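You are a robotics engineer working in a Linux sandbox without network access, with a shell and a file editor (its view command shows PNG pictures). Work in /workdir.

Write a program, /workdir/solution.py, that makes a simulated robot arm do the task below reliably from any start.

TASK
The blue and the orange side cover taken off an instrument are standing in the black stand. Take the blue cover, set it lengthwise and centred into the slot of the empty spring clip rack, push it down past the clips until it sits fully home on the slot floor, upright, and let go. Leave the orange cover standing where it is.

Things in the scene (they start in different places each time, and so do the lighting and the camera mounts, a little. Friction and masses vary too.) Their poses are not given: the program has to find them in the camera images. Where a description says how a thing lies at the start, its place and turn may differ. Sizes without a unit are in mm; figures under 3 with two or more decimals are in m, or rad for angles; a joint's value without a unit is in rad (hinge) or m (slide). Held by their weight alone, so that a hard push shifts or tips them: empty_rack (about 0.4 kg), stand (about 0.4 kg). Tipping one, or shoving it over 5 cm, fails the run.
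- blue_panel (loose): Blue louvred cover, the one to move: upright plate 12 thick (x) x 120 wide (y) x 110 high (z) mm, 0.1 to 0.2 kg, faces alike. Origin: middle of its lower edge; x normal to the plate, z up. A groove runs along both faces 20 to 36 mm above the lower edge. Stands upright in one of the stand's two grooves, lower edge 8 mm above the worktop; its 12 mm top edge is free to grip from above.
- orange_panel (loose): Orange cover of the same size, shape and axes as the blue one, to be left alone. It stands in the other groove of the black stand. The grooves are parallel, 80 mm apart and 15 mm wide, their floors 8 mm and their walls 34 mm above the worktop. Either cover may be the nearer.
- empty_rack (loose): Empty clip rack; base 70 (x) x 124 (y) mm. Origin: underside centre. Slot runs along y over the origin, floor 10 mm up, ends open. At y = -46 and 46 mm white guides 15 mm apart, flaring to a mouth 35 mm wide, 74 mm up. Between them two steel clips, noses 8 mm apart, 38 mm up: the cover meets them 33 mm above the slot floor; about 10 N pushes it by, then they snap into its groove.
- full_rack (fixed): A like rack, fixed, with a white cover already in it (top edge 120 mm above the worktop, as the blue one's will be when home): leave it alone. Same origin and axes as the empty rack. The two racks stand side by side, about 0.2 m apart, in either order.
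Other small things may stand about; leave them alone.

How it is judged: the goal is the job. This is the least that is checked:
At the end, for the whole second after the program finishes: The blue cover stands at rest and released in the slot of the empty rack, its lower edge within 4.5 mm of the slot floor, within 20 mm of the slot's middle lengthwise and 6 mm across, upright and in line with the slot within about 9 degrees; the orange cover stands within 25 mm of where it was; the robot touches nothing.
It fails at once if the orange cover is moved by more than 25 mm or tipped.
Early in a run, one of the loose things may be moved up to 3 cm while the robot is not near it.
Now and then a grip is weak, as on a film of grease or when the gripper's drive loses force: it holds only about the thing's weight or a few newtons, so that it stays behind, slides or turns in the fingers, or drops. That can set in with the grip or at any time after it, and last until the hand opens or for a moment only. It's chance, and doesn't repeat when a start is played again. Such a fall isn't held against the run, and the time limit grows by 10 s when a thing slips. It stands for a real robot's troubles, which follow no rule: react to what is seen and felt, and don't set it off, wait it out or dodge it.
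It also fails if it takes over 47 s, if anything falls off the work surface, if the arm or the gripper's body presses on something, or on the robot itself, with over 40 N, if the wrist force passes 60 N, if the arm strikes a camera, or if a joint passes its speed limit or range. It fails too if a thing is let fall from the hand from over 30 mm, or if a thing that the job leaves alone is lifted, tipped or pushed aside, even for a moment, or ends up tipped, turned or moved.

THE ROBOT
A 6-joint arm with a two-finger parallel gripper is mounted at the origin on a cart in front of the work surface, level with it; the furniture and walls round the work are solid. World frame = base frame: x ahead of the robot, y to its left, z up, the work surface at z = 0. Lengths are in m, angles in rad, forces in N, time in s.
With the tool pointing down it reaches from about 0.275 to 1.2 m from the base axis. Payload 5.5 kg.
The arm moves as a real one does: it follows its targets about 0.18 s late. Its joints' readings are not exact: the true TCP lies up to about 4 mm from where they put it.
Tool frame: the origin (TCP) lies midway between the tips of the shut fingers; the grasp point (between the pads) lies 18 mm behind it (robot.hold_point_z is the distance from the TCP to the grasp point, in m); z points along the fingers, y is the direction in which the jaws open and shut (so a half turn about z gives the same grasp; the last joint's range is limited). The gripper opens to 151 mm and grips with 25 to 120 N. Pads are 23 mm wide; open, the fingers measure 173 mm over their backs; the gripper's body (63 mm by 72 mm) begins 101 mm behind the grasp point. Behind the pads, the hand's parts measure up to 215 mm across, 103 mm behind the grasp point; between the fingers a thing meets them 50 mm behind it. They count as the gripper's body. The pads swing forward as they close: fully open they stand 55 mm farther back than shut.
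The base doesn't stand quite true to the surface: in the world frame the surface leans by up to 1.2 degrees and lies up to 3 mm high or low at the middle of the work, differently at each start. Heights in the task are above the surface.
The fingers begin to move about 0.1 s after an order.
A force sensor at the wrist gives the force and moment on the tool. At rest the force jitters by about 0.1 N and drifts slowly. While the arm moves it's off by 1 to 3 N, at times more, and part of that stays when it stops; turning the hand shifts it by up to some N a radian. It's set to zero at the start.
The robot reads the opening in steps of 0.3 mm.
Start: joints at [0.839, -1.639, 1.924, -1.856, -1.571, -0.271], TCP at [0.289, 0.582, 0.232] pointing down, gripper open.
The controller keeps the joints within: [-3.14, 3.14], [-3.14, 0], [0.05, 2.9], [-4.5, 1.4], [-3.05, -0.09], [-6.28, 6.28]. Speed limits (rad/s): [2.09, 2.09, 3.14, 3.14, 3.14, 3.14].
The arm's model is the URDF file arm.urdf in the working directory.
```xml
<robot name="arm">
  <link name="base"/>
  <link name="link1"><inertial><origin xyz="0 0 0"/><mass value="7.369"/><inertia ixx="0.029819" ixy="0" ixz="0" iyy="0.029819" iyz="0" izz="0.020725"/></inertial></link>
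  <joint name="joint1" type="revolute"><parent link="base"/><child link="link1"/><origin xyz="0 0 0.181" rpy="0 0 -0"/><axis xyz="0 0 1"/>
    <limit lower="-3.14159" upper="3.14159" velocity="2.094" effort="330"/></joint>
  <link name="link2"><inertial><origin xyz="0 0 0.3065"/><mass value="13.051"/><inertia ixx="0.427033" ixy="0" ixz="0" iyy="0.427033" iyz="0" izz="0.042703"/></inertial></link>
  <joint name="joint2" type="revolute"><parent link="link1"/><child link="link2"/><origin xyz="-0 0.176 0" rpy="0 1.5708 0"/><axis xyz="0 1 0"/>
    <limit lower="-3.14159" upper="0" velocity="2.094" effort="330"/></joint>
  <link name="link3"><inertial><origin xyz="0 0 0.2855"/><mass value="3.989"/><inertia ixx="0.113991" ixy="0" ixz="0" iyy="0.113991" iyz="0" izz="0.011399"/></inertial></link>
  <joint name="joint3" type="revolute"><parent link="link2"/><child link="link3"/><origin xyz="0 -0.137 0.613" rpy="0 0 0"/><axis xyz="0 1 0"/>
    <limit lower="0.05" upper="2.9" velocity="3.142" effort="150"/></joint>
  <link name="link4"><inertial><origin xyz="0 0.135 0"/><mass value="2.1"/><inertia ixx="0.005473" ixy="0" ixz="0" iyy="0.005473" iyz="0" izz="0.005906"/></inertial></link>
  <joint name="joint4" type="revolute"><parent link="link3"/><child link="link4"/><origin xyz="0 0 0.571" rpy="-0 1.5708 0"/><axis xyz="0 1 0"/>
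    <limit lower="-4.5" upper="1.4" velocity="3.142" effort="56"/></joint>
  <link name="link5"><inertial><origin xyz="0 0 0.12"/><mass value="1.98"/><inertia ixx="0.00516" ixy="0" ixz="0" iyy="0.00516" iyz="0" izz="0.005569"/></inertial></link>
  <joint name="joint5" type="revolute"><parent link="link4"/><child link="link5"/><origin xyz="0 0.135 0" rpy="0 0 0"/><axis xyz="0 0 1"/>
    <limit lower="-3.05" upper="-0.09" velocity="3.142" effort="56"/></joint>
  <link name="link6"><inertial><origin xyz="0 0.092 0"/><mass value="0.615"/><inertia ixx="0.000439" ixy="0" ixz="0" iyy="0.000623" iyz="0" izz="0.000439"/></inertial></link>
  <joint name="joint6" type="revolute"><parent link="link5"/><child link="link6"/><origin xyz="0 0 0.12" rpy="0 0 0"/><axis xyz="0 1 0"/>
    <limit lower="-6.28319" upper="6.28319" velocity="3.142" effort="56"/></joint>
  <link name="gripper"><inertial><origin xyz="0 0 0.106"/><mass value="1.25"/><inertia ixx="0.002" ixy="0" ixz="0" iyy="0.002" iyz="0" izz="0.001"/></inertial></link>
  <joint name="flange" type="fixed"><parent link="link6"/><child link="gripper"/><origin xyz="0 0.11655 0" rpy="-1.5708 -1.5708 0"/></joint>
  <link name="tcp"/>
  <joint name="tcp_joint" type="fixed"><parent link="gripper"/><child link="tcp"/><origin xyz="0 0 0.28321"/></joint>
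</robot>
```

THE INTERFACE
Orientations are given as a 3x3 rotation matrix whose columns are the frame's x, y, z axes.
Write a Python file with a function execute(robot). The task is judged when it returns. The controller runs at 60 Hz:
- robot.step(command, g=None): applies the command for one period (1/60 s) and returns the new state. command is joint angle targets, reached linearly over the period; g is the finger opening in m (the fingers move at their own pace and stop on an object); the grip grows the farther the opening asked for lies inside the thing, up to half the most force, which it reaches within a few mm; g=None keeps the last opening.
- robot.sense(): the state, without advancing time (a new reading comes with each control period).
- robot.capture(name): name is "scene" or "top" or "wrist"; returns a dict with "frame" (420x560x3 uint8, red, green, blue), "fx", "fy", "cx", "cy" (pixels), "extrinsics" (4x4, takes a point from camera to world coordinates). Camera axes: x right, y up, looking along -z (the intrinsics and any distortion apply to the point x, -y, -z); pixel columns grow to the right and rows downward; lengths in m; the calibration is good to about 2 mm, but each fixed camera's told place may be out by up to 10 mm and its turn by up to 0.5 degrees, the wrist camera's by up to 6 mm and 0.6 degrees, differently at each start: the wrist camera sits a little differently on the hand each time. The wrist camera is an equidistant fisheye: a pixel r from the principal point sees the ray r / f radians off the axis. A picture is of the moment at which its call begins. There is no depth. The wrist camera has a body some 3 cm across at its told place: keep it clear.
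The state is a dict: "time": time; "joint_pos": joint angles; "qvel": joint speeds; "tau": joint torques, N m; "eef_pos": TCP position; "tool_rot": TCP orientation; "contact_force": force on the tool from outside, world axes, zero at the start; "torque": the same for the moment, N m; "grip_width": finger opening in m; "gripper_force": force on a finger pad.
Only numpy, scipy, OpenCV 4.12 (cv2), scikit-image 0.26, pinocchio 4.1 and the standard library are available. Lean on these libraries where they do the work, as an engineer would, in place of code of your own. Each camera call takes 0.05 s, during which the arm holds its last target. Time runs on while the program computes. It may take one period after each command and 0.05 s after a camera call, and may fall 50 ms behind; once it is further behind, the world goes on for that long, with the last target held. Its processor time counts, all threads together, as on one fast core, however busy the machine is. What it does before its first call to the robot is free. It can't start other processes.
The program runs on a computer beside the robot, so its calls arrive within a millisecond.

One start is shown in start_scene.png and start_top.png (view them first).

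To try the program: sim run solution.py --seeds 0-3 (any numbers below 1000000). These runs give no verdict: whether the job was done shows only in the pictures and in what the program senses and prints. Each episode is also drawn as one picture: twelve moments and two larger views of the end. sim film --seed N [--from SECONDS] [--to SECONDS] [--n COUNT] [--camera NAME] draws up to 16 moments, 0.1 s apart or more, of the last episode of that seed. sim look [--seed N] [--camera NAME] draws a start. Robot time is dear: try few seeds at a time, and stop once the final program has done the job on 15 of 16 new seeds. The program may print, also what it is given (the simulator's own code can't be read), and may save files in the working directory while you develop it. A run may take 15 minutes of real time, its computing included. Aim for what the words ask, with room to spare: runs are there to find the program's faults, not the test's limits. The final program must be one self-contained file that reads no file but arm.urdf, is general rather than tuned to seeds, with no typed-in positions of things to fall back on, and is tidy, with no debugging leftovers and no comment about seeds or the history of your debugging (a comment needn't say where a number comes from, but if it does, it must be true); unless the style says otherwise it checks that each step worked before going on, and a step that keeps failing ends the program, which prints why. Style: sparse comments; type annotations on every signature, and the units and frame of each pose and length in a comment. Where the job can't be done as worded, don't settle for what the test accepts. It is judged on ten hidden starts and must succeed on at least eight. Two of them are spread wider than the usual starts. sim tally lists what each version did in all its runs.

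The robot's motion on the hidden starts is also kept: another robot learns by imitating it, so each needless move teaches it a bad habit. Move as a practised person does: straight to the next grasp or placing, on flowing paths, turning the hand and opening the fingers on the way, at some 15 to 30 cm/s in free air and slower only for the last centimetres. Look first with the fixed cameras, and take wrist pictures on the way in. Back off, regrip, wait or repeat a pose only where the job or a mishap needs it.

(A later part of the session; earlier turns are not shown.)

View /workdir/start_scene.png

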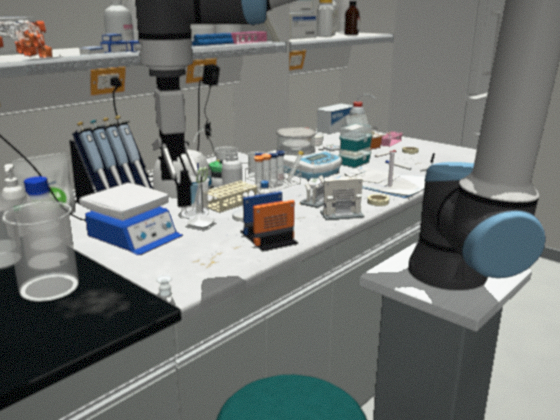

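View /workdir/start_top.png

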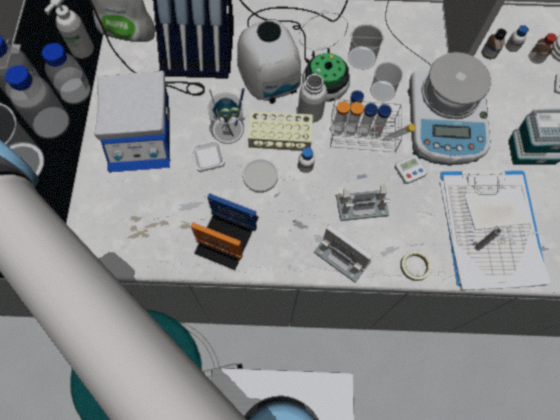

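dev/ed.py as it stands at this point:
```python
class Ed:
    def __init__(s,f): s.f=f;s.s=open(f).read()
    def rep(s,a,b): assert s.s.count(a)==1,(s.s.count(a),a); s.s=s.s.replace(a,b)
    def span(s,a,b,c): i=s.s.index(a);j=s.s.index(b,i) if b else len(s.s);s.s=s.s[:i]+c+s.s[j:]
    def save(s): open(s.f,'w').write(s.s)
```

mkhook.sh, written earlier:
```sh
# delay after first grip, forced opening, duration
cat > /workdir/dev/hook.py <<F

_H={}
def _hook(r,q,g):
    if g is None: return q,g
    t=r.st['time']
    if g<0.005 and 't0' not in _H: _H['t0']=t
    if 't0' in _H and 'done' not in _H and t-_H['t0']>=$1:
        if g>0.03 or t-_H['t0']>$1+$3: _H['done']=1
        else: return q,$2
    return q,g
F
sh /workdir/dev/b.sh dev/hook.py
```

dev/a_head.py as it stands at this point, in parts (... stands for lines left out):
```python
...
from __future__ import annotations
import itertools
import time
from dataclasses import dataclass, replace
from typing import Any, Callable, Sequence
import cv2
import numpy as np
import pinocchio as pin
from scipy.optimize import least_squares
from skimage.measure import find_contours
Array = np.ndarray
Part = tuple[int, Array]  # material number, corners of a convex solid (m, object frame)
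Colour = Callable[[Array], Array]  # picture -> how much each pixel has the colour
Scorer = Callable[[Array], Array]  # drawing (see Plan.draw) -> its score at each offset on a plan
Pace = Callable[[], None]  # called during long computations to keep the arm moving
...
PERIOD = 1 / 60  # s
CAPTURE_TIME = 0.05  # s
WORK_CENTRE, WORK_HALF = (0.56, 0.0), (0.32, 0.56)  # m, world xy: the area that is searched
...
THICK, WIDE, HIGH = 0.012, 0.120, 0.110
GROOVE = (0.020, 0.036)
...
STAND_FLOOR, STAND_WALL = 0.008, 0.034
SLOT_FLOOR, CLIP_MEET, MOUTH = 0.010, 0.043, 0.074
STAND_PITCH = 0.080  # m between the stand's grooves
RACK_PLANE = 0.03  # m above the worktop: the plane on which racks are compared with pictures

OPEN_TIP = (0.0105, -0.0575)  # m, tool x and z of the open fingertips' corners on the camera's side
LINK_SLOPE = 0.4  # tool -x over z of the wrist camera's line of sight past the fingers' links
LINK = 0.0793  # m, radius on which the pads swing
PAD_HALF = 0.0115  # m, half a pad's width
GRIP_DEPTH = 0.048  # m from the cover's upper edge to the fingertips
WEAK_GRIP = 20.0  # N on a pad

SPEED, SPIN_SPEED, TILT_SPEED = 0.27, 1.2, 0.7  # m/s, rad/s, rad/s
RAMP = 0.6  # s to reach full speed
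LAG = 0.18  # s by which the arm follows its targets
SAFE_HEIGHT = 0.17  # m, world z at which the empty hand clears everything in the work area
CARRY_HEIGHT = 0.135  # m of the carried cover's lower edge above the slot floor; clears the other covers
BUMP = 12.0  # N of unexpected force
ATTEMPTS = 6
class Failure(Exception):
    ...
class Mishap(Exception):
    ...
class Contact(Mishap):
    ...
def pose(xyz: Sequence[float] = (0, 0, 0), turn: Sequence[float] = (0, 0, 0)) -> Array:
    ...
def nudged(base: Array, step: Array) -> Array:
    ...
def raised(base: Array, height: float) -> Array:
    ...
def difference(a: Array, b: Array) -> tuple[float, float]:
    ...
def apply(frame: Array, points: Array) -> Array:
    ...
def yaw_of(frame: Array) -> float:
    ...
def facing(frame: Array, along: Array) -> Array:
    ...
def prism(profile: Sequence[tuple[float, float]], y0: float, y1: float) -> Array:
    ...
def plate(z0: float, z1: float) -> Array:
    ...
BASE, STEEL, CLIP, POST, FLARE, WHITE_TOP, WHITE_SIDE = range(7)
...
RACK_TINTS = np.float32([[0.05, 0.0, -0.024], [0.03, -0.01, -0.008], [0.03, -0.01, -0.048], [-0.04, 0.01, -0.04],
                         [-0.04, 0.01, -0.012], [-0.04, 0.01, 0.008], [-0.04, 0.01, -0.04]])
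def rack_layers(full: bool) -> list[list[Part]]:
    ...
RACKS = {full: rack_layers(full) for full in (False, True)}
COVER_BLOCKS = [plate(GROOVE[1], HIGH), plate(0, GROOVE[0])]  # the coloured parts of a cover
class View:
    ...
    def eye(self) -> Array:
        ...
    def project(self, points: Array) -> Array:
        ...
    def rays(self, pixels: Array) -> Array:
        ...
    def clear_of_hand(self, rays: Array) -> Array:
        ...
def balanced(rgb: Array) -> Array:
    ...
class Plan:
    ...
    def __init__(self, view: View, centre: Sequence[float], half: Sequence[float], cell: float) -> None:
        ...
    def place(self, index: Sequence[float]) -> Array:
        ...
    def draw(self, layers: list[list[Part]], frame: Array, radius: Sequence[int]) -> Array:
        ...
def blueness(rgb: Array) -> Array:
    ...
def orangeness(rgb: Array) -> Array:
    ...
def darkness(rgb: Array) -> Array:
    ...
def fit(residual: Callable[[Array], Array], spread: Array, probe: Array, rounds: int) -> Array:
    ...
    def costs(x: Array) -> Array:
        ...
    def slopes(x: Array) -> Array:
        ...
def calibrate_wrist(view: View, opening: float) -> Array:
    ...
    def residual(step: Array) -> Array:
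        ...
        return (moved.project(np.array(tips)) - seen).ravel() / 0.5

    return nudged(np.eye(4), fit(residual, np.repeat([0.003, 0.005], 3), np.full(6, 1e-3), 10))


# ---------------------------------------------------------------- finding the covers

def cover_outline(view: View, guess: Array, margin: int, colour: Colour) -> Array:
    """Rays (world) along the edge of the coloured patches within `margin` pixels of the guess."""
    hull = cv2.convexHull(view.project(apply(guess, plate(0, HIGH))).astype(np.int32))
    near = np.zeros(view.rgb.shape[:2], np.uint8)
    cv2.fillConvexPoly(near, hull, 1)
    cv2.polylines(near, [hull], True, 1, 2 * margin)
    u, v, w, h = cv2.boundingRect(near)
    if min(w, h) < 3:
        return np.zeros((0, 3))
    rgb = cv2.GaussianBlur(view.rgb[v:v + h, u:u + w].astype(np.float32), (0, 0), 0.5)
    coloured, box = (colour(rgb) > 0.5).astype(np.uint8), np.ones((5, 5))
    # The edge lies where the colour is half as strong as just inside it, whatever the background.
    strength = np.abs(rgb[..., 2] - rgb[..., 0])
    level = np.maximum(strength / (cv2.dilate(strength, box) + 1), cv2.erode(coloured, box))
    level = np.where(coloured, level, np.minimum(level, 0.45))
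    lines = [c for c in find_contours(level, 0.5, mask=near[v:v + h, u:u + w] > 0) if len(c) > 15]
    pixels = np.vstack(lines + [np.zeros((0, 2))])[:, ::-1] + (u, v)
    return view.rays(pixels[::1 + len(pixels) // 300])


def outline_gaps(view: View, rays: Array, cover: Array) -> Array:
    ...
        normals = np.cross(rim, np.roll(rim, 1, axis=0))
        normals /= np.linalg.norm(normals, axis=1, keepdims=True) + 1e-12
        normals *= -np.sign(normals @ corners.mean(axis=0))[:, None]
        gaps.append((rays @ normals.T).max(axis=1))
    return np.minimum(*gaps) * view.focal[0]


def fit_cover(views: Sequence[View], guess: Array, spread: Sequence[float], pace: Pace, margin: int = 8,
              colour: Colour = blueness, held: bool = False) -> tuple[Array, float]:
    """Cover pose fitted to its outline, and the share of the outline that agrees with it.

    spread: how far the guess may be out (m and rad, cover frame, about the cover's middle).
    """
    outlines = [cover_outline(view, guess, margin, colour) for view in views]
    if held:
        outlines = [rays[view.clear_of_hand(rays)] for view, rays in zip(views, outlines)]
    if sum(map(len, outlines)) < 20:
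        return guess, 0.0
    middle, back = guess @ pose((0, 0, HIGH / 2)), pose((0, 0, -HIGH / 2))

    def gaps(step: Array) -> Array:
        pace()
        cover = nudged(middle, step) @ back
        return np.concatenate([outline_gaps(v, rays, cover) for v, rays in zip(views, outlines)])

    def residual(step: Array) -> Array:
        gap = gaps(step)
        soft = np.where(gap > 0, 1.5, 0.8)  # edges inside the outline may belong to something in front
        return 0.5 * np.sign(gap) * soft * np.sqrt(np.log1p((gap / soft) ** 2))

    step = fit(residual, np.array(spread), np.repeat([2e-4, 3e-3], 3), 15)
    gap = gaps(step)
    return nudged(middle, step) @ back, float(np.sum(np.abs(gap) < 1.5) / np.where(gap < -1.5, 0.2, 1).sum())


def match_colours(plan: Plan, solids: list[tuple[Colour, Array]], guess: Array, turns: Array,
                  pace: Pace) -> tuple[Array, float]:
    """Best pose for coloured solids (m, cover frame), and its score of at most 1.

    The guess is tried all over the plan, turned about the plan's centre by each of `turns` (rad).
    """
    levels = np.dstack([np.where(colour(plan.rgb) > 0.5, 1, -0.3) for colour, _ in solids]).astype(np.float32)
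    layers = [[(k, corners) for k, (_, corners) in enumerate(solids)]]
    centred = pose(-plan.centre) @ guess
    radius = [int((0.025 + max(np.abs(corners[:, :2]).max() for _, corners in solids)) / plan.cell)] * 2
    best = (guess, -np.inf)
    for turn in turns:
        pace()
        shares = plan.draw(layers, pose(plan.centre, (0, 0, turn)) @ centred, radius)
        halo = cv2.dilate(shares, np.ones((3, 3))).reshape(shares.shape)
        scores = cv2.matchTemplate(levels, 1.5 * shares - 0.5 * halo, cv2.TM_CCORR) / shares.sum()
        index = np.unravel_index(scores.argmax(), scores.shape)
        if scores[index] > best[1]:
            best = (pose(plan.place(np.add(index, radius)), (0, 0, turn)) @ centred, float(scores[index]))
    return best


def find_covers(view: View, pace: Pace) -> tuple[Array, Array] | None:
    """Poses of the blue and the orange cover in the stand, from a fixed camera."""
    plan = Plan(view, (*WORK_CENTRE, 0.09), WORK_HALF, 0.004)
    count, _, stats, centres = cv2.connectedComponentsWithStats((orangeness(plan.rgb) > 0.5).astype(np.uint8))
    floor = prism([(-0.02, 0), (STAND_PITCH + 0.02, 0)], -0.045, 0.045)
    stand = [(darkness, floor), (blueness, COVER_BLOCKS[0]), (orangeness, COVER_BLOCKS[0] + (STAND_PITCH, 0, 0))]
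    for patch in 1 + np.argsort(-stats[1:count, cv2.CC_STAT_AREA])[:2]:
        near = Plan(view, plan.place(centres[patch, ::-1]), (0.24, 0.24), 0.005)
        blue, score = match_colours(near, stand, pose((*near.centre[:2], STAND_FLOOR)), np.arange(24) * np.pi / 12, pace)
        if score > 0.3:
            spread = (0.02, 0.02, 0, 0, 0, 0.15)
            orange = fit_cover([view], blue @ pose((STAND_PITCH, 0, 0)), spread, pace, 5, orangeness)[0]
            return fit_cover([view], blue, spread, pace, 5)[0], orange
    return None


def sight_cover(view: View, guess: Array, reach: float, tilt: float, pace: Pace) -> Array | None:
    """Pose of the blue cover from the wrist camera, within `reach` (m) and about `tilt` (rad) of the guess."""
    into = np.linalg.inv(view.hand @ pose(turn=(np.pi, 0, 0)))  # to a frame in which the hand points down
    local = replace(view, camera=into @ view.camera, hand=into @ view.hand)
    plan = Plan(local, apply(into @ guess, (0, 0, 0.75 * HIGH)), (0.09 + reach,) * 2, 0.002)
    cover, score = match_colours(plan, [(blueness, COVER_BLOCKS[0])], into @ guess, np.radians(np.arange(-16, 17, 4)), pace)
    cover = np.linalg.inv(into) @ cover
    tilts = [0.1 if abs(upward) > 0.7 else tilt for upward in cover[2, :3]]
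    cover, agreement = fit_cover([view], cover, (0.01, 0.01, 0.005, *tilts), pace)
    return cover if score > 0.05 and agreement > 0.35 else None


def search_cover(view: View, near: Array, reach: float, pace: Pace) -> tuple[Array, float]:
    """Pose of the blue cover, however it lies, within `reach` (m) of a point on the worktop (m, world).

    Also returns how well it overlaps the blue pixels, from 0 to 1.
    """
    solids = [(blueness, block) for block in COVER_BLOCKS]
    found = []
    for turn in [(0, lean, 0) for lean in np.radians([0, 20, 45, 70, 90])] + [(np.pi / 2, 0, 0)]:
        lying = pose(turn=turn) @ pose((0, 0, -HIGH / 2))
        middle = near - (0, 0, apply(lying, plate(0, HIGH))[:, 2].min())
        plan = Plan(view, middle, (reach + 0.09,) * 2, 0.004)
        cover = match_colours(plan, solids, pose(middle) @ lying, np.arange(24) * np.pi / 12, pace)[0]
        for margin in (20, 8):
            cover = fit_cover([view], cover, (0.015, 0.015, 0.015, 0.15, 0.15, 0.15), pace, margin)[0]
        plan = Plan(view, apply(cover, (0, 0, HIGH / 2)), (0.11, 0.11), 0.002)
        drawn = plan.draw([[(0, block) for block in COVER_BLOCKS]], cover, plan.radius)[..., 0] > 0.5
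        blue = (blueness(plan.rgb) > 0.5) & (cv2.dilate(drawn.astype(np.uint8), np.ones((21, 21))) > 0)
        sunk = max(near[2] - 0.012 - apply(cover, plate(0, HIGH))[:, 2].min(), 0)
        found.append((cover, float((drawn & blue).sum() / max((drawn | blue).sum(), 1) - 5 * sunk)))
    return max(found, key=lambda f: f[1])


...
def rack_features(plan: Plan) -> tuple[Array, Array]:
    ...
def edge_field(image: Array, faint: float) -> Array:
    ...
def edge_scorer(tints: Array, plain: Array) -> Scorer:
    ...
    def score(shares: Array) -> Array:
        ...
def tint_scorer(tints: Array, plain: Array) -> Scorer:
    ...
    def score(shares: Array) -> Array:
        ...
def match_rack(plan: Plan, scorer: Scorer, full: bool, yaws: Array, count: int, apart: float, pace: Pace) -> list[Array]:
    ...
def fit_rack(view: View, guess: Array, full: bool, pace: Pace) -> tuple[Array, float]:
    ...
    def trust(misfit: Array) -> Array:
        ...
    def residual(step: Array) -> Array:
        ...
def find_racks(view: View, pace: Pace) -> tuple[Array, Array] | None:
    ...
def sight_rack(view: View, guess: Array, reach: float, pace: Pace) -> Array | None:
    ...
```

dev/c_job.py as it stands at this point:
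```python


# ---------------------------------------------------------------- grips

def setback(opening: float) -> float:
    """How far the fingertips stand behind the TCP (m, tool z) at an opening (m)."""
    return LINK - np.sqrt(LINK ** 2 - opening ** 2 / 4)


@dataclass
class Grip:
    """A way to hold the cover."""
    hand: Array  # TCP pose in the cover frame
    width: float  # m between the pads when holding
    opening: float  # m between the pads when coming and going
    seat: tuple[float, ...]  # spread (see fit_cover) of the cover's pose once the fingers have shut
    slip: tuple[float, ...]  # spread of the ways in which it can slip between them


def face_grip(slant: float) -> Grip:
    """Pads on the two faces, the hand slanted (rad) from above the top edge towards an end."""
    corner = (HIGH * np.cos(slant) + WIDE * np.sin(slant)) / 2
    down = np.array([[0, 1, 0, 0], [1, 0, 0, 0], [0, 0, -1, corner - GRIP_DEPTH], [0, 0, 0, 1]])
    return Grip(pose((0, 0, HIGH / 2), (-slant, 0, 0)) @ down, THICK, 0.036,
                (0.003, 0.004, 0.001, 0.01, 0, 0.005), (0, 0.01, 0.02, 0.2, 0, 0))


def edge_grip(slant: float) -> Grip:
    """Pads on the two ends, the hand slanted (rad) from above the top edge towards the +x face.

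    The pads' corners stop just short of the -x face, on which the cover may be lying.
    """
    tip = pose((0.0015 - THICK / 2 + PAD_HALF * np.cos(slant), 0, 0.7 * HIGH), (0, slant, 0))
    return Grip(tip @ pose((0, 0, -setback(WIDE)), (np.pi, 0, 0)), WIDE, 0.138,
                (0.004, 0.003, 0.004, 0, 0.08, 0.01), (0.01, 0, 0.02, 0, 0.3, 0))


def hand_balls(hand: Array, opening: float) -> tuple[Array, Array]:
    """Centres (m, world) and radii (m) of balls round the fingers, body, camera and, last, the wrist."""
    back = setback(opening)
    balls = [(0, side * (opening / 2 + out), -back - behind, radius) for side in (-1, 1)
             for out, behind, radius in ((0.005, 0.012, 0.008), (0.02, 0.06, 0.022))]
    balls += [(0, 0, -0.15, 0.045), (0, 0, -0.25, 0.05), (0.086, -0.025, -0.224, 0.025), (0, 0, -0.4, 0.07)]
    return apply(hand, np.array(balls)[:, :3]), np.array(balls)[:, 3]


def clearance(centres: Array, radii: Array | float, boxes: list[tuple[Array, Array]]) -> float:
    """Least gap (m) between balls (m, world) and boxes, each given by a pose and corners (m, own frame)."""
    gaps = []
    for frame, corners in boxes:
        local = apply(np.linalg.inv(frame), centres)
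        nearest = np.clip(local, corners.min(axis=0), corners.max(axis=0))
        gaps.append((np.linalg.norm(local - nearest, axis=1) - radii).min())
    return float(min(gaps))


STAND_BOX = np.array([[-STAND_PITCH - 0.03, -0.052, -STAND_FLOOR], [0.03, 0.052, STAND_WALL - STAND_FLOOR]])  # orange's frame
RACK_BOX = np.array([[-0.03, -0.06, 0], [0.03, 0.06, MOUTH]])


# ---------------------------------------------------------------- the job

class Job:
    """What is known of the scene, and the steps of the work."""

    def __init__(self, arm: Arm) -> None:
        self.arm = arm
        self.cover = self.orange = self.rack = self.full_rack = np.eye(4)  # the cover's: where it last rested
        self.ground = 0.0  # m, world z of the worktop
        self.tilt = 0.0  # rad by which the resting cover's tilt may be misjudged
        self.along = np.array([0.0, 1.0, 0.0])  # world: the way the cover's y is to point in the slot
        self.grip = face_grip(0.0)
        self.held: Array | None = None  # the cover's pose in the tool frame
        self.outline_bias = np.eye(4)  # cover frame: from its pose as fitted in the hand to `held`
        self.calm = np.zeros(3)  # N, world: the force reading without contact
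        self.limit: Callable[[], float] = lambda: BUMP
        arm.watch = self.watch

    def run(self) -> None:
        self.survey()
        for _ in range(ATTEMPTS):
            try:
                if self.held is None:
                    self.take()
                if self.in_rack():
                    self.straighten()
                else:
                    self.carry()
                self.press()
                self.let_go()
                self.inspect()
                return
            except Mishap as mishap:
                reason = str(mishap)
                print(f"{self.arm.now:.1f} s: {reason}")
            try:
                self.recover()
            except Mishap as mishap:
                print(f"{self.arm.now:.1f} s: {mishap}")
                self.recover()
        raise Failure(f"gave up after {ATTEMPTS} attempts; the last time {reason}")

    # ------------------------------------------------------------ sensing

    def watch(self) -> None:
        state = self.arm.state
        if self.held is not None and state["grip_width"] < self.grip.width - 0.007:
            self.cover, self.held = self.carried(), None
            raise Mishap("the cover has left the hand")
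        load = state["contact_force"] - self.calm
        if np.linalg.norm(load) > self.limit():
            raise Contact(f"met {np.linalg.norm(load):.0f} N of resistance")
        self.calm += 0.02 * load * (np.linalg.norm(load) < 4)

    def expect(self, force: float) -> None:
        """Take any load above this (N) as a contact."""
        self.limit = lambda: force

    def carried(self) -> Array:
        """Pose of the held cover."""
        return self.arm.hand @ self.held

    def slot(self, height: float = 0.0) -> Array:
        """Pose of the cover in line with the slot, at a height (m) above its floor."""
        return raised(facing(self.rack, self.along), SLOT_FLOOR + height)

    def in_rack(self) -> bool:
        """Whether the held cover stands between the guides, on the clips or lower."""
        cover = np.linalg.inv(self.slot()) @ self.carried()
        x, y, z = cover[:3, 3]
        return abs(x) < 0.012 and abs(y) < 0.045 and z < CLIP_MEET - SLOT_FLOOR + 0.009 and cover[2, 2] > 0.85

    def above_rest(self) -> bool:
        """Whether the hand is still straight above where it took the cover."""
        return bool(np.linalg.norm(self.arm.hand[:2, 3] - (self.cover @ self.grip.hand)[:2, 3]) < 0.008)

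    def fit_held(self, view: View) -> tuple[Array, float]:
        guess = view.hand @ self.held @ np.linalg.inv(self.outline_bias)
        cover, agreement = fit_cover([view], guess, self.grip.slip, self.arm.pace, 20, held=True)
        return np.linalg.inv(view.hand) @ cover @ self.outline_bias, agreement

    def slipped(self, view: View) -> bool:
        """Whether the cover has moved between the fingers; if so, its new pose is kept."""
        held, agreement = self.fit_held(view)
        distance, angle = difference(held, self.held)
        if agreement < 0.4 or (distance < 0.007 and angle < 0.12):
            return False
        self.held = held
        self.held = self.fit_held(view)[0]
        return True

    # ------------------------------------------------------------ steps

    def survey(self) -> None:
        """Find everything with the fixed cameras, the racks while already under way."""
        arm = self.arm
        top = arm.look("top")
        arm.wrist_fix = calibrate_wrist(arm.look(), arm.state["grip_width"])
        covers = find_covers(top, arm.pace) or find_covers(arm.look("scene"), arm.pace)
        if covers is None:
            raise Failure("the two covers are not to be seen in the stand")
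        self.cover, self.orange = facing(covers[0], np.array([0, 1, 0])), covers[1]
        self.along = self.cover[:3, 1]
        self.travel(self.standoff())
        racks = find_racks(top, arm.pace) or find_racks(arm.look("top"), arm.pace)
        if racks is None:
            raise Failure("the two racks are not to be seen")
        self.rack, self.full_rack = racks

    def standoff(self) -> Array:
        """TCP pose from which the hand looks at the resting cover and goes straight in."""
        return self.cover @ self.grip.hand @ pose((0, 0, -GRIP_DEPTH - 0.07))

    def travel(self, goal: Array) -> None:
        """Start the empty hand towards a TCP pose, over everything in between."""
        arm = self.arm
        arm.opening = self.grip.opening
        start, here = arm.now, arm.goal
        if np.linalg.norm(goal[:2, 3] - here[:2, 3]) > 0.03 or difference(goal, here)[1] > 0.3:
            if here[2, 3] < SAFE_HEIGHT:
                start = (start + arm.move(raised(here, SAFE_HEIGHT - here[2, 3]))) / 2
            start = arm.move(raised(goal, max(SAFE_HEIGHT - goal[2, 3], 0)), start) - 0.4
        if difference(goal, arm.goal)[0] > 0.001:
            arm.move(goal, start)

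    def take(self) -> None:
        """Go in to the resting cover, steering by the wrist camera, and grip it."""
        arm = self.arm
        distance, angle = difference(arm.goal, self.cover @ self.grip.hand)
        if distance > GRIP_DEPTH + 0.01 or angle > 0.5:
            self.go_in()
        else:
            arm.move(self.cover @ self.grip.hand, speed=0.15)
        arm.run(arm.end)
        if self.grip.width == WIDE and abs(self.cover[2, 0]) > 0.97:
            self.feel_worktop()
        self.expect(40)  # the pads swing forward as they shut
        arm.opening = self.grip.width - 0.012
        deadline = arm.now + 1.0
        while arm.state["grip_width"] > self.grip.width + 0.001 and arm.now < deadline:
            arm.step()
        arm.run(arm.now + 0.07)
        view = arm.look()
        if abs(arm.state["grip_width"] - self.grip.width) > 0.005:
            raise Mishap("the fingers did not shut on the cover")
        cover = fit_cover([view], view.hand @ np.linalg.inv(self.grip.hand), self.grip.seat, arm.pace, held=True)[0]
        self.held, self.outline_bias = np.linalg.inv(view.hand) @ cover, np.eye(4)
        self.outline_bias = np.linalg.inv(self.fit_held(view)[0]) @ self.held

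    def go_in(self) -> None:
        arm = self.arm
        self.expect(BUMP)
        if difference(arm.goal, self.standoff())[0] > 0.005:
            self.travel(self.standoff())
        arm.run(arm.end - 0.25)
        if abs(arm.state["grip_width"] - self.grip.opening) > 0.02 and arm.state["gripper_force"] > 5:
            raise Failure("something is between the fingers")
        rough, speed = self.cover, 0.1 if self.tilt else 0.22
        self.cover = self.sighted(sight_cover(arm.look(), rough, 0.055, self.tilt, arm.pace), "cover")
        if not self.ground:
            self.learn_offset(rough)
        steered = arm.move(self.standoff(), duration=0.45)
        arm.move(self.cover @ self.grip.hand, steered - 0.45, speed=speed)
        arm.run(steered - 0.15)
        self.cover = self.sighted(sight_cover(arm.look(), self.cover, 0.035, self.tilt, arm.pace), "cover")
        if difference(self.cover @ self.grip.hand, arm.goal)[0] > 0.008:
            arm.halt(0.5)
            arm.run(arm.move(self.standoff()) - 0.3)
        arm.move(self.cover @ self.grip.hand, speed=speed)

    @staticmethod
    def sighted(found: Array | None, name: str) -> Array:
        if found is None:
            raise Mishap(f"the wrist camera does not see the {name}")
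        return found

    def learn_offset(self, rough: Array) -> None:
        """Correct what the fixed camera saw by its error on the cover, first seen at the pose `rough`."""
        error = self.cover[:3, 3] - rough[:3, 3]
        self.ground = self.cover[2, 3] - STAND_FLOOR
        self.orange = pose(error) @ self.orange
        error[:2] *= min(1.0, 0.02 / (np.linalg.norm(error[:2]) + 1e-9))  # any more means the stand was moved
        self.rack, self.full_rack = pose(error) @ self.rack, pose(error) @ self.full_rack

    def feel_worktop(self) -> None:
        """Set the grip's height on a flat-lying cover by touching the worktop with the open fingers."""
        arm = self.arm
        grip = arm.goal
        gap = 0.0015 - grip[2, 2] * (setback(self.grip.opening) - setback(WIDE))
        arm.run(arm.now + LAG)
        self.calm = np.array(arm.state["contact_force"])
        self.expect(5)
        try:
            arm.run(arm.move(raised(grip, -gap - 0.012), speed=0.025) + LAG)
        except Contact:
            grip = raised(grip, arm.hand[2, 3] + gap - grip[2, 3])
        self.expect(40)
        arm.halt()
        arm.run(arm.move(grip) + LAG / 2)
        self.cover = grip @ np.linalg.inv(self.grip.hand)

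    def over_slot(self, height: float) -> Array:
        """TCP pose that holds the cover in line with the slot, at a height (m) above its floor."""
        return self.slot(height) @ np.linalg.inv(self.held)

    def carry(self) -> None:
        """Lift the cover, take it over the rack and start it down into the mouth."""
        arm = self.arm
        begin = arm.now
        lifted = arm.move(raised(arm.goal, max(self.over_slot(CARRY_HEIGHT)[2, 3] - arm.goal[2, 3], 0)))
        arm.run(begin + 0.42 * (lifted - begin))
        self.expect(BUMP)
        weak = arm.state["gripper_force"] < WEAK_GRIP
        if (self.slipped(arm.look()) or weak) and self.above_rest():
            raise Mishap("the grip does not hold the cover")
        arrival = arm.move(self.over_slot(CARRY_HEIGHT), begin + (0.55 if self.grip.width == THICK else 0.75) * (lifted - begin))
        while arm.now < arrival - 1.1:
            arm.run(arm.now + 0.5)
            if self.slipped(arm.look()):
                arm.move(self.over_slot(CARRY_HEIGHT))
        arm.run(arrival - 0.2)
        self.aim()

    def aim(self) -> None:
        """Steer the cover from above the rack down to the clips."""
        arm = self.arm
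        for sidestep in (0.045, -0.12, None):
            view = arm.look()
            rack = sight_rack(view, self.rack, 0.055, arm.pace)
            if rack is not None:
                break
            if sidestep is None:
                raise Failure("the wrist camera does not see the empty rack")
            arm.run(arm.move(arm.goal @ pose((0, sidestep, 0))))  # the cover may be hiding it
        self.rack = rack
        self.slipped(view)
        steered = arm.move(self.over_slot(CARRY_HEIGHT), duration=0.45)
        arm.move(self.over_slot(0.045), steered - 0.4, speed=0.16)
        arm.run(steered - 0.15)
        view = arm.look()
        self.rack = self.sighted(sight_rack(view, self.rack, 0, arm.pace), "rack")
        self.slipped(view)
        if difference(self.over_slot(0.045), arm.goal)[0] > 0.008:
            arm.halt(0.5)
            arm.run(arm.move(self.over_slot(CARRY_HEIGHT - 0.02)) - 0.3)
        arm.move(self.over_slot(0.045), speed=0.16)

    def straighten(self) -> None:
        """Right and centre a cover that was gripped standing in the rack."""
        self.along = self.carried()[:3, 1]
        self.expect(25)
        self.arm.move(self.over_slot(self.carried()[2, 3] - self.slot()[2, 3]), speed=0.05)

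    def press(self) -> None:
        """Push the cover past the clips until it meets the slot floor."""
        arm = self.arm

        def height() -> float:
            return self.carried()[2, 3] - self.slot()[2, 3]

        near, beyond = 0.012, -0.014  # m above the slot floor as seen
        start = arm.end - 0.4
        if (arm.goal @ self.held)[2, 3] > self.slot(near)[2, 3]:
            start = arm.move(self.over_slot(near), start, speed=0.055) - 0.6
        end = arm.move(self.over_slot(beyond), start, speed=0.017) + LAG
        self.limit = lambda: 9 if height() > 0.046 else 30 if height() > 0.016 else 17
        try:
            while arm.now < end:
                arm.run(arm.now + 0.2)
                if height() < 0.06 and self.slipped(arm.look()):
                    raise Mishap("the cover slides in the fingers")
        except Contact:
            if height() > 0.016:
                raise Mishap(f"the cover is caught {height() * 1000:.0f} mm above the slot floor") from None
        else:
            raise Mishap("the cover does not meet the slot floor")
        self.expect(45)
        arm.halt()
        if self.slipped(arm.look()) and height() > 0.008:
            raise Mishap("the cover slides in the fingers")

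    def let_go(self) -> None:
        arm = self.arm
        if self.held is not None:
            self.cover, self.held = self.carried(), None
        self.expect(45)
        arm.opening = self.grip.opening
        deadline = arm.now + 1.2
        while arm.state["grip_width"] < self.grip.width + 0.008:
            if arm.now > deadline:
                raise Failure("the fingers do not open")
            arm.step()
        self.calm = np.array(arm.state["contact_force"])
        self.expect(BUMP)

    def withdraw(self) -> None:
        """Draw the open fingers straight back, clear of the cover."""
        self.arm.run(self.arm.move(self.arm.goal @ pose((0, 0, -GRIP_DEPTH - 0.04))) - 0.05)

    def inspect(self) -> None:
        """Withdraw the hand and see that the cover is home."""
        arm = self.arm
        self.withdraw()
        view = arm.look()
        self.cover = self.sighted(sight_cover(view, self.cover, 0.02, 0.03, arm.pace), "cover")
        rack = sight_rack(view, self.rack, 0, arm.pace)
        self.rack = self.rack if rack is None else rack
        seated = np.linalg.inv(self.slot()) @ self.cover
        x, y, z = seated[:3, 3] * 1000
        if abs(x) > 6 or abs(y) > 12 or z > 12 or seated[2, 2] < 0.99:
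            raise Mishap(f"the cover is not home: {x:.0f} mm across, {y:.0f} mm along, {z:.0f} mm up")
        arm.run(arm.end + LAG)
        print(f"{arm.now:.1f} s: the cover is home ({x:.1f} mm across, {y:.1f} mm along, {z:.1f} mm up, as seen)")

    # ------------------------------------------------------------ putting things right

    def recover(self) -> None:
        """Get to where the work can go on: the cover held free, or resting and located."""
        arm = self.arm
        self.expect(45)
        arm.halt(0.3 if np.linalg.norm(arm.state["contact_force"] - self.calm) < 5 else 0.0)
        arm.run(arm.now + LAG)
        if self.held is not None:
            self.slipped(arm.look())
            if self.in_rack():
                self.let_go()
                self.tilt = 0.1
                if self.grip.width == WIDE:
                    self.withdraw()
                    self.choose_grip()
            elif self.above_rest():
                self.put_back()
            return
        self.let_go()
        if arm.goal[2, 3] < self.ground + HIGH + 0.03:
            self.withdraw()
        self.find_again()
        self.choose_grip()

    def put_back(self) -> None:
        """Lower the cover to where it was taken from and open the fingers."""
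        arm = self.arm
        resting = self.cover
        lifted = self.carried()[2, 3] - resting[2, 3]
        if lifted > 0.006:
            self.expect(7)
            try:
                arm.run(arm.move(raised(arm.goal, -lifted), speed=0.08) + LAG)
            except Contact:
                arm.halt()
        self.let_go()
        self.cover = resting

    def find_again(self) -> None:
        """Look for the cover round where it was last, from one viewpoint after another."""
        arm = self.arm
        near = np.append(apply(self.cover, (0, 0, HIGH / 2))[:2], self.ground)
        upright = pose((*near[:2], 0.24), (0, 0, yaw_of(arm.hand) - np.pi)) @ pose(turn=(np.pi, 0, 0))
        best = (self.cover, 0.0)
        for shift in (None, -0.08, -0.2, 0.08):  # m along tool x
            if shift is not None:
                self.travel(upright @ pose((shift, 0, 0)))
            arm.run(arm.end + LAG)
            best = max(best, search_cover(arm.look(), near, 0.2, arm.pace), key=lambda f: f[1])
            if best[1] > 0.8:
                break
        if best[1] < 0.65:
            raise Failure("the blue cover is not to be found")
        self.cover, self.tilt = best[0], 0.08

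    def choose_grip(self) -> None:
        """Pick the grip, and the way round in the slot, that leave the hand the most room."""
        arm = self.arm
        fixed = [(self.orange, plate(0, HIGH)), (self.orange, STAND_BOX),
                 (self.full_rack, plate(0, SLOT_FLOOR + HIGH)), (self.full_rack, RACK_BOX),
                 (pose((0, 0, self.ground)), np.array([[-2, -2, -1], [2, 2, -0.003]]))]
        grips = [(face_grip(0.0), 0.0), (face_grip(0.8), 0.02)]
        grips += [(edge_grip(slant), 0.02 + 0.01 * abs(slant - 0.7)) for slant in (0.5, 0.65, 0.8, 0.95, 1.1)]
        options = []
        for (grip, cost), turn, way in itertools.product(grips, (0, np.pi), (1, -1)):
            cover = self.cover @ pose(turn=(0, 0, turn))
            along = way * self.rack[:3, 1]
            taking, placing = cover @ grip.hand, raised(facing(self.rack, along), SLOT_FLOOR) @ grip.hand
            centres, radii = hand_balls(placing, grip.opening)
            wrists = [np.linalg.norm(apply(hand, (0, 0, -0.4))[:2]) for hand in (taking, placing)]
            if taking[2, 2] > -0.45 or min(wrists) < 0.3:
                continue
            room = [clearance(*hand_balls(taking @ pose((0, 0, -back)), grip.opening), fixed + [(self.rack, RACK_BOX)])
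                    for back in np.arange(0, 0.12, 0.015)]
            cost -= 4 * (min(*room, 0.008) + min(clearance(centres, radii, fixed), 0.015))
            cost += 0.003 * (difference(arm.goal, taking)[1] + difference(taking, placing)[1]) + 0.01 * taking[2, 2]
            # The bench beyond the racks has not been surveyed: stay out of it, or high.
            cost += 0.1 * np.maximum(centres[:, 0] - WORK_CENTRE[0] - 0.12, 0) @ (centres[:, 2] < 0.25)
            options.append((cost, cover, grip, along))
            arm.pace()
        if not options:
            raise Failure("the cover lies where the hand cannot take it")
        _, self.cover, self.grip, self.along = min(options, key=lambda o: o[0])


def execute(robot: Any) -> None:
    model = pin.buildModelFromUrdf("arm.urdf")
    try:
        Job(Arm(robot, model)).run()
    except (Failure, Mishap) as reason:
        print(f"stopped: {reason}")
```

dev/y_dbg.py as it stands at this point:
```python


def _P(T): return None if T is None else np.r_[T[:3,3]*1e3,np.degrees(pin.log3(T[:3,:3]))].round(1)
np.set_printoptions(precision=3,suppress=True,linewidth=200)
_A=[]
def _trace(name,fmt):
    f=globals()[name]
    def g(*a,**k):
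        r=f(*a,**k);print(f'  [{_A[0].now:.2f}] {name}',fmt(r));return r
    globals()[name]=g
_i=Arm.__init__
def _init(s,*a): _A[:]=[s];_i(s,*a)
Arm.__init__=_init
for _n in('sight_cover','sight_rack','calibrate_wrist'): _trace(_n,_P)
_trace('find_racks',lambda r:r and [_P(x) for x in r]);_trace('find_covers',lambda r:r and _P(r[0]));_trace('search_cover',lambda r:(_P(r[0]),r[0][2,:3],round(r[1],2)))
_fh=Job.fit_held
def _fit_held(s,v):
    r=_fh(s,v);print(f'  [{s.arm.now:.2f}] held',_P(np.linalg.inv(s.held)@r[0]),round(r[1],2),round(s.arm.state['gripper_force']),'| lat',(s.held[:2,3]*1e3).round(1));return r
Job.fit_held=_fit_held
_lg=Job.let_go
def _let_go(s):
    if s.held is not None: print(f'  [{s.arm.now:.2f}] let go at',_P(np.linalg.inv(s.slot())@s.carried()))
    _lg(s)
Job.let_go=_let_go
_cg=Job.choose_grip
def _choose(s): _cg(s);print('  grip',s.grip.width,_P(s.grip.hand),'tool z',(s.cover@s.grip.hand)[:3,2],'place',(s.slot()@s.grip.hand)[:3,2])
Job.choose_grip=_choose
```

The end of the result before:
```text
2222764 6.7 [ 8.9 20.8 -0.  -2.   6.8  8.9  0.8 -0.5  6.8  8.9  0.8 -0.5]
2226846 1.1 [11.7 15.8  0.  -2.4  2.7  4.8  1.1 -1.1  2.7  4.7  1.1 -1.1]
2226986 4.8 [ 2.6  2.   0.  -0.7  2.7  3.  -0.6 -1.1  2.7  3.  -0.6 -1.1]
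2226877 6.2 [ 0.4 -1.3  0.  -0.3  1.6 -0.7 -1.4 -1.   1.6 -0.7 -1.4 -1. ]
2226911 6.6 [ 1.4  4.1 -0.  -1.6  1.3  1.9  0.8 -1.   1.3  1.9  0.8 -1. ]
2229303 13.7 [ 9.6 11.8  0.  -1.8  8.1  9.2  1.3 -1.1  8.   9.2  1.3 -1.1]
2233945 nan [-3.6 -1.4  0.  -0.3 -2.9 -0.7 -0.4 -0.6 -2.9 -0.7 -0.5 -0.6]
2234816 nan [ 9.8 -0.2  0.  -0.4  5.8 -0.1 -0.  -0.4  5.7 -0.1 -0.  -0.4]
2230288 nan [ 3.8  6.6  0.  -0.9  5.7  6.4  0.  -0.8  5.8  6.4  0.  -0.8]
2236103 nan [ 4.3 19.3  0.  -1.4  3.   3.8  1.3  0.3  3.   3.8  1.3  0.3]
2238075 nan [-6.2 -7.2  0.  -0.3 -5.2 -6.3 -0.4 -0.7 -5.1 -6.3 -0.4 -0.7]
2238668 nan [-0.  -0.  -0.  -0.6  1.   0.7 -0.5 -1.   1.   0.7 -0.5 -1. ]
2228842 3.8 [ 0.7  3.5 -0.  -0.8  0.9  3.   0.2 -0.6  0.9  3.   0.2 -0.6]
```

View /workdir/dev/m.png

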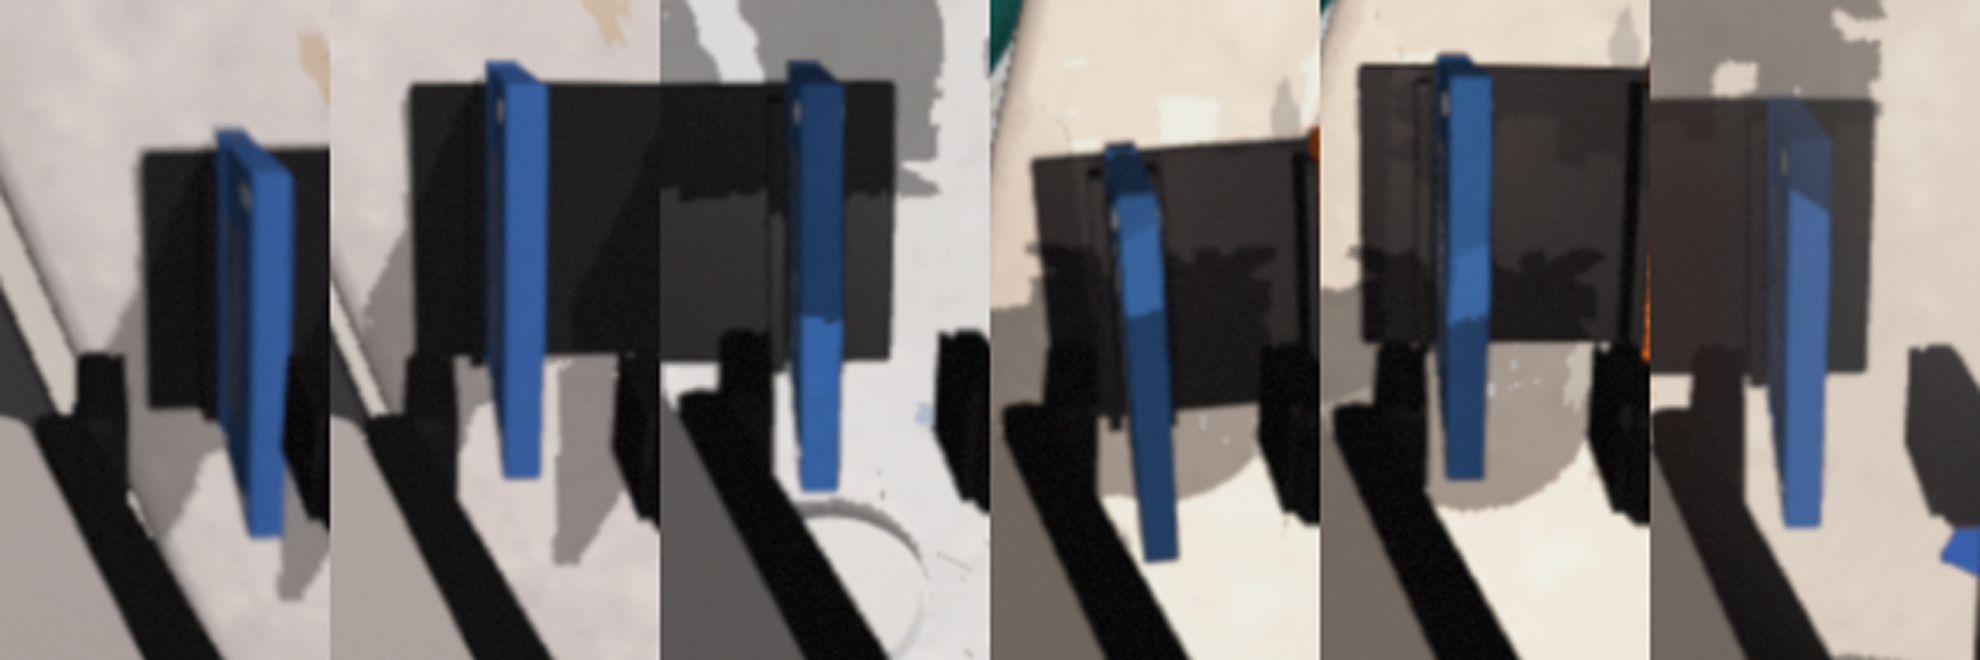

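```bash
cd /workdir; python3 - <<'E'
import sys;sys.path.insert(0,'dev')
from ed import Ed
e=Ed('dev/a_head.py')
e.rep("GRIP_DEPTH = 0.048","GRIP_DEPTH = 0.044")
e.rep('''    tilts = [0.1 if abs(upward) > 0.7 else tilt for upward in cover[2, :3]]
    cover, agreement = fit_cover([view], cover, (0.01, 0.01, 0.005, *tilts), pace)
''','''    cover, agreement = fit_cover(view, cover, (0.01, 0.01, 0.005, tilt, max(tilt, 0.05), 0.1), pace)
''')
e.span("def cover_outline","    hull = cv2.convexHull(view.project",'''def cover_outline(view: View, guess: Array, margin: int, colour: Colour = blueness) -> Array:
    """Rays (world) along the edge of the coloured patches within `margin` pixels of the guess."""
''')
e.span("def fit_cover","def match_colours",'''def agreement(view: View, rays: Array, cover: Array) -> float:
    """Share of an outline that a cover pose accounts for; louvres and things in front count little."""
    gap = outline_gaps(view, rays, cover)
    return float(np.sum(np.abs(gap) < 1.5) / max(np.where(gap < -1.5, 0.2, 1).sum(), 20))


def fit_outline(view: View, rays: Array, guess: Array, spread: Sequence[float], pace: Pace) -> Array:
    """Cover pose fitted to an outline.

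    spread: how far the guess may be out (m and rad, cover frame, about the cover's middle).
    """
    middle, back = guess @ pose((0, 0, HIGH / 2)), pose((0, 0, -HIGH / 2))

    def residual(step: Array) -> Array:
        pace()
        gap = outline_gaps(view, rays, nudged(middle, step) @ back)
        soft = np.where(gap > 0, 1.5, 0.8)  # edges inside the outline may belong to something in front
        return 0.5 * np.sign(gap) * soft * np.sqrt(np.log1p((gap / soft) ** 2))

    return nudged(middle, fit(residual, np.array(spread), np.repeat([2e-4, 3e-3], 3), 15)) @ back


def fit_cover(view: View, guess: Array, spread: Sequence[float], pace: Pace, margin: int = 8,
              colour: Colour = blueness) -> Array:
    return fit_outline(view, cover_outline(view, guess, margin, colour), guess, spread, pace)


''')
e.rep("fit_cover([view], blue @ pose((STAND_PITCH, 0, 0)), spread, pace, 5, orangeness)[0]","fit_cover(view, blue @ pose((STAND_PITCH, 0, 0)), spread, pace, 5, orangeness)")
e.rep("fit_cover([view], blue, spread, pace, 5)[0]","fit_cover(view, blue, spread, pace, 5)")
e.rep("fit_cover([view], cover, (0.015, 0.015, 0.015, 0.15, 0.15, 0.15), pace, margin)[0]","fit_cover(view, cover, (0.015, 0.015, 0.015, 0.15, 0.15, 0.15), pace, margin)")
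e.span("    cover, agreement = fit_cover(view","def search_cover",'''    rays = cover_outline(view, cover, 8)
    cover = fit_outline(view, rays, cover, (0.01, 0.01, 0.005, tilt, max(tilt, 0.05), 0.1), pace)
    return cover if score > 0.05 and agreement(view, rays, cover) > 0.35 else None


''')
e.save()
e=Ed('dev/c_job.py')
e.s=e.s.replace("(see fit_cover)","(see fit_outline)")
e.rep("self.tilt = 0.0  # rad by which the resting cover's tilt may be misjudged","self.disturbed = False  # whether the resting cover may lean or lie any way")
e.rep("                self.tilt = 0.1\n","                self.disturbed = True\n")
e.rep("self.cover, self.tilt = best[0], 0.08","self.cover, self.disturbed = best[0], True")
e.rep("rough, speed = self.cover, 0.1 if self.tilt else 0.22","rough = self.cover\n        tilt, speed = (0.08, 0.08) if self.disturbed else (0.01, 0.22)")
e.s=e.s.replace("self.tilt,","tilt,")
e.span("    def fit_held","    # ------------------------------------------------------------ steps",'''    def held_outline(self, view: View, cover: Array) -> Array:
        """Rays (world) along the outline of the held cover, near a pose."""
        rays = cover_outline(view, cover, 20)
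        return rays[view.clear_of_hand(rays)] if self.grip.width == THICK else rays

    def note_hold(self, view: View) -> None:
        """Measure the cover's pose in the fingers that have just shut on it."""
        cover = view.hand @ np.linalg.inv(self.grip.hand)
        rays = self.held_outline(view, cover)
        cover = fit_outline(view, rays, cover, self.grip.seat, self.arm.pace)
        self.outline_bias = np.linalg.inv(cover) @ fit_outline(view, rays, cover, self.grip.slip, self.arm.pace)
        self.held = np.linalg.inv(view.hand) @ cover

    def slipped(self, view: View) -> bool:
        """Whether the cover has moved between the fingers; if so, its new pose is kept."""
        before = cover = view.hand @ self.held @ self.outline_bias
        for _ in range(2):
            rays = self.held_outline(view, cover)
            cover = fit_outline(view, rays, cover, self.grip.slip, self.arm.pace)
            distance, angle = difference(before, cover)
            if distance < 0.007 and angle < 0.1:
                return False
        if agreement(view, rays, cover) < max(0.4, agreement(view, rays, before) + 0.15):
            return False
        self.held = np.linalg.inv(view.hand) @ cover @ np.linalg.inv(self.outline_bias)
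        return True

''')
e.rep("# cover frame: from its pose as fitted in the hand to `held`","# cover frame: how far a fit for slip lies from `held` without any")
e.span("        cover = fit_cover([view], view.hand","    def go_in",'''        self.note_hold(view)

''')
e.rep("near, beyond = 0.012, -0.014  #","near, beyond = 0.011, min(-0.022, height() - 0.012)  #")
e.span('''            try:
                self.recover()''','        raise Failure(f"gave','''            self.recover()
''')
e.span('''        self.expect(45)
        arm.halt(0.3''','''        if self.held is not None:
            self.slipped''','''        self.stop()
''')
e.rep('''    def recover(self)''','''    def stop(self) -> None:
        """Come to rest, giving way to any load."""
        arm = self.arm
        load = arm.state["contact_force"] - self.calm
        pressing = np.linalg.norm(load) > BUMP
        self.expect(np.inf)
        arm.halt(0.0 if pressing else 0.3)
        if pressing:
            arm.origin[:3, 3] += 0.005 * load / np.linalg.norm(load)
        arm.run(arm.now + LAG)

    def recover(self)''')
e.rep('''            cost -= 4 * (min(*room, 0.008) + min(clearance(centres, radii, fixed), 0.015))
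''','''            room.append(clearance(centres, radii, fixed))
            if min(room) < -0.005:
                continue
            cost -= 2 * min(*room, 0.015)
''')
e.rep("min(wrists) < 0.3:","min(wrists) < 0.32:")
e.rep('''        for (grip, cost), turn, way in itertools.product(grips, (0, np.pi), (1, -1)):
''','''        for (grip, cost), turn, way in itertools.product(grips, (0, np.pi), (1, -1)):
            arm.pace()
''')
e.rep('''            arm.pace()
        if not options''','''        if not options''')
e.rep("RACK_BOX = np.array([[-0.03, -0.06, 0], [0.03, 0.06, MOUTH]])","RACK_BOX = np.array([[-0.024, -0.054, 0], [0.024, 0.054, MOUTH]])")
e.rep('''        for _ in range(ATTEMPTS):
            try:
                if self.held is None:''','''        reason = None
        for _ in range(ATTEMPTS):
            try:
                if reason:
                    self.recover()
                if self.held is None:''')
e.rep('''            self.recover()
        raise Failure''','''        raise Failure''')
e.rep('''    try:
        Job(Arm(robot, model)).run()
    except (Failure, Mishap) as reason:
''','''    arm = Arm(robot, model)
    try:
        Job(arm).run()
    except (Failure, Mishap) as reason:
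        robot.step(arm.state["joint_pos"])
''')
e.save()
e=Ed('dev/y_dbg.py')
e.span("_fh=Job.fit_held","_lg=",'''_sl=Job.slipped
def _slipped(s,v):
    h=s.held;r=_sl(s,v)
    if r: print(f'  [{s.arm.now:.2f}] slipped',_P(np.linalg.inv(h)@s.held),round(s.arm.state['gripper_force']))
    return r
Job.slipped=_slipped
''')
e.save()
E
sh dev/mkhook.sh 0.95 0.016 0.4; sim run dev/try.py --seeds 10; sh dev/mkhook.sh 1.6 0.016 0.4; sim run dev/try.py --seeds 13-14
```

```text
seed 10: ran (18.1 s)
  peaks (forces smoothed over 0.04 s; joint_speed as a share of its limit): {'wrist_N': 19.98, 'joint_speed': 0.25}
  printed:
      [0.13] calibrate_wrist [ 3.9  1.   2.7  0.  -0.2 -0. ]
      [0.27] find_covers [523.7 115.3   8.    0.    0.  144.1]
      [1.07] find_racks [array([ 622.5, -230.2,    0. ,    0. ,   -0. ,  -14.7]), array([ 428.5, -112.3,    0. ,    0. ,   -0. ,  -31.7])]
      [2.68] sight_cover [518.5 111.6   4.1   0.1   0.4 -34.1]
      [3.10] sight_cover [516.7 112.9   3.6   0.4   1.3 -34.2]
    5.3 s: the cover has left the hand
      [7.47] search_cover (array([525.7, 121.1,   1.9,   0.4,   6.3, 146. ]), array([-0.02 ,  0.08 ,  0.997]), 0.89)
      grip 0.012 [  0.    0.   66.  127.3 127.3   0. ] tool z [-0.028 -0.077 -0.997] place [ 0.  0. -1.]
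      [8.07] sight_cover [528.9 125.9   9.5  -3.2  -0.3 -33.7]
      [8.48] sight_cover [527.3 128.5   4.1   0.4   0.7 -33.8]
      [13.15] sight_rack [ 630.8 -253.2   -8.3    0.    -0.   -14.3]
      [13.65] sight_rack [ 631.  -253.5   -9.7    0.    -0.   -14.3]
      [15.42] let go at [ 1.5 -0.9  7.4 -0.1 -0.1 -0. ]
      [16.52] sight_cover [ 631.9 -254.     3.1    0.5    0.   -14. ]
      [16.62] sight_rack [ 630.7 -253.1   -7.9    0.    -0.   -14.5]
    16.8 s: the cover is home (1.3 mm across, -0.6 mm along, 1.0 mm up, as seen)
    data/run_2240505.pkl
seed 10 drawn, picture: /workdir/pics/film_18_10.png
1 run
seed 13: ran (8.95 s)
  peaks (forces smoothed over 0.04 s; joint_speed as a share of its limit): {'wrist_N': 10.19, 'joint_speed': 0.27}
  printed:
      [0.13] calibrate_wrist [-2.7 -0.8 -3.4 -0.   0.1  0.1]
      [0.25] find_covers [506.  193.5   8.    0.    0.  176.5]
      [1.27] find_racks [array([ 538.4, -282.4,    0. ,    0. ,    0. ,    0.6]), array([502.6, -95.3,   0. ,   0. ,   0. ,   0.4])]
      [2.38] sight_cover [489.2 185.    4.4  -0.    0.7   1.2]
      [2.82] sight_cover [490.9 184.9   2.9   0.1  -0.1   1.7]
      [5.68] slipped [ -0.   -7.1 -95.6  -4.5  -0.   -0. ] 0
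    5.7 s: the cover has left the hand
      [7.63] search_cover (array([ 479.5,   40. ,   -4.3,  113.7,   17.5, -120.6]), array([-0.998,  0.007,  0.06 ]), 0.94)
    stopped: the cover lies where the hand cannot take it
    data/run_2240867.pkl
seed 14: ran (9.05 s)
  peaks (forces smoothed over 0.04 s; joint_speed as a share of its limit): {'wrist_N': 9.01, 'joint_speed': 0.42}
  printed:
      [0.13] calibrate_wrist [ -3.1  -2.4 -11.2  -0.   -0.   -2.3]
      [0.28] find_covers [455.  303.    8.    0.    0.   30.5]
      [1.28] find_racks [array([519.6,   0.2,   0. ,   0. ,  -0. , -10.3]), array([653.4, -99.8,   0. ,   0. ,   0. ,  14.6])]
      [2.00] sight_cover [453.1 290.1   3.7   0.4  -1.3  28.2]
      [2.43] sight_cover [458.5 282.7   0.5   0.2  -1.   27.7]
    5.9 s: the cover has left the hand
      [7.72] search_cover (array([474.9, 136.4, -11.3,  13.3,  87.3, -14.7]), array([-0.999, -0.011,  0.036]), 0.94)
    stopped: the cover lies where the hand cannot take it
    data/run_2240785.pkl
seed 13 drawn, picture: /workdir/pics/film_20_13.png
seed 14 drawn, picture: /workdir/pics/film_20_14.png
2 run
```

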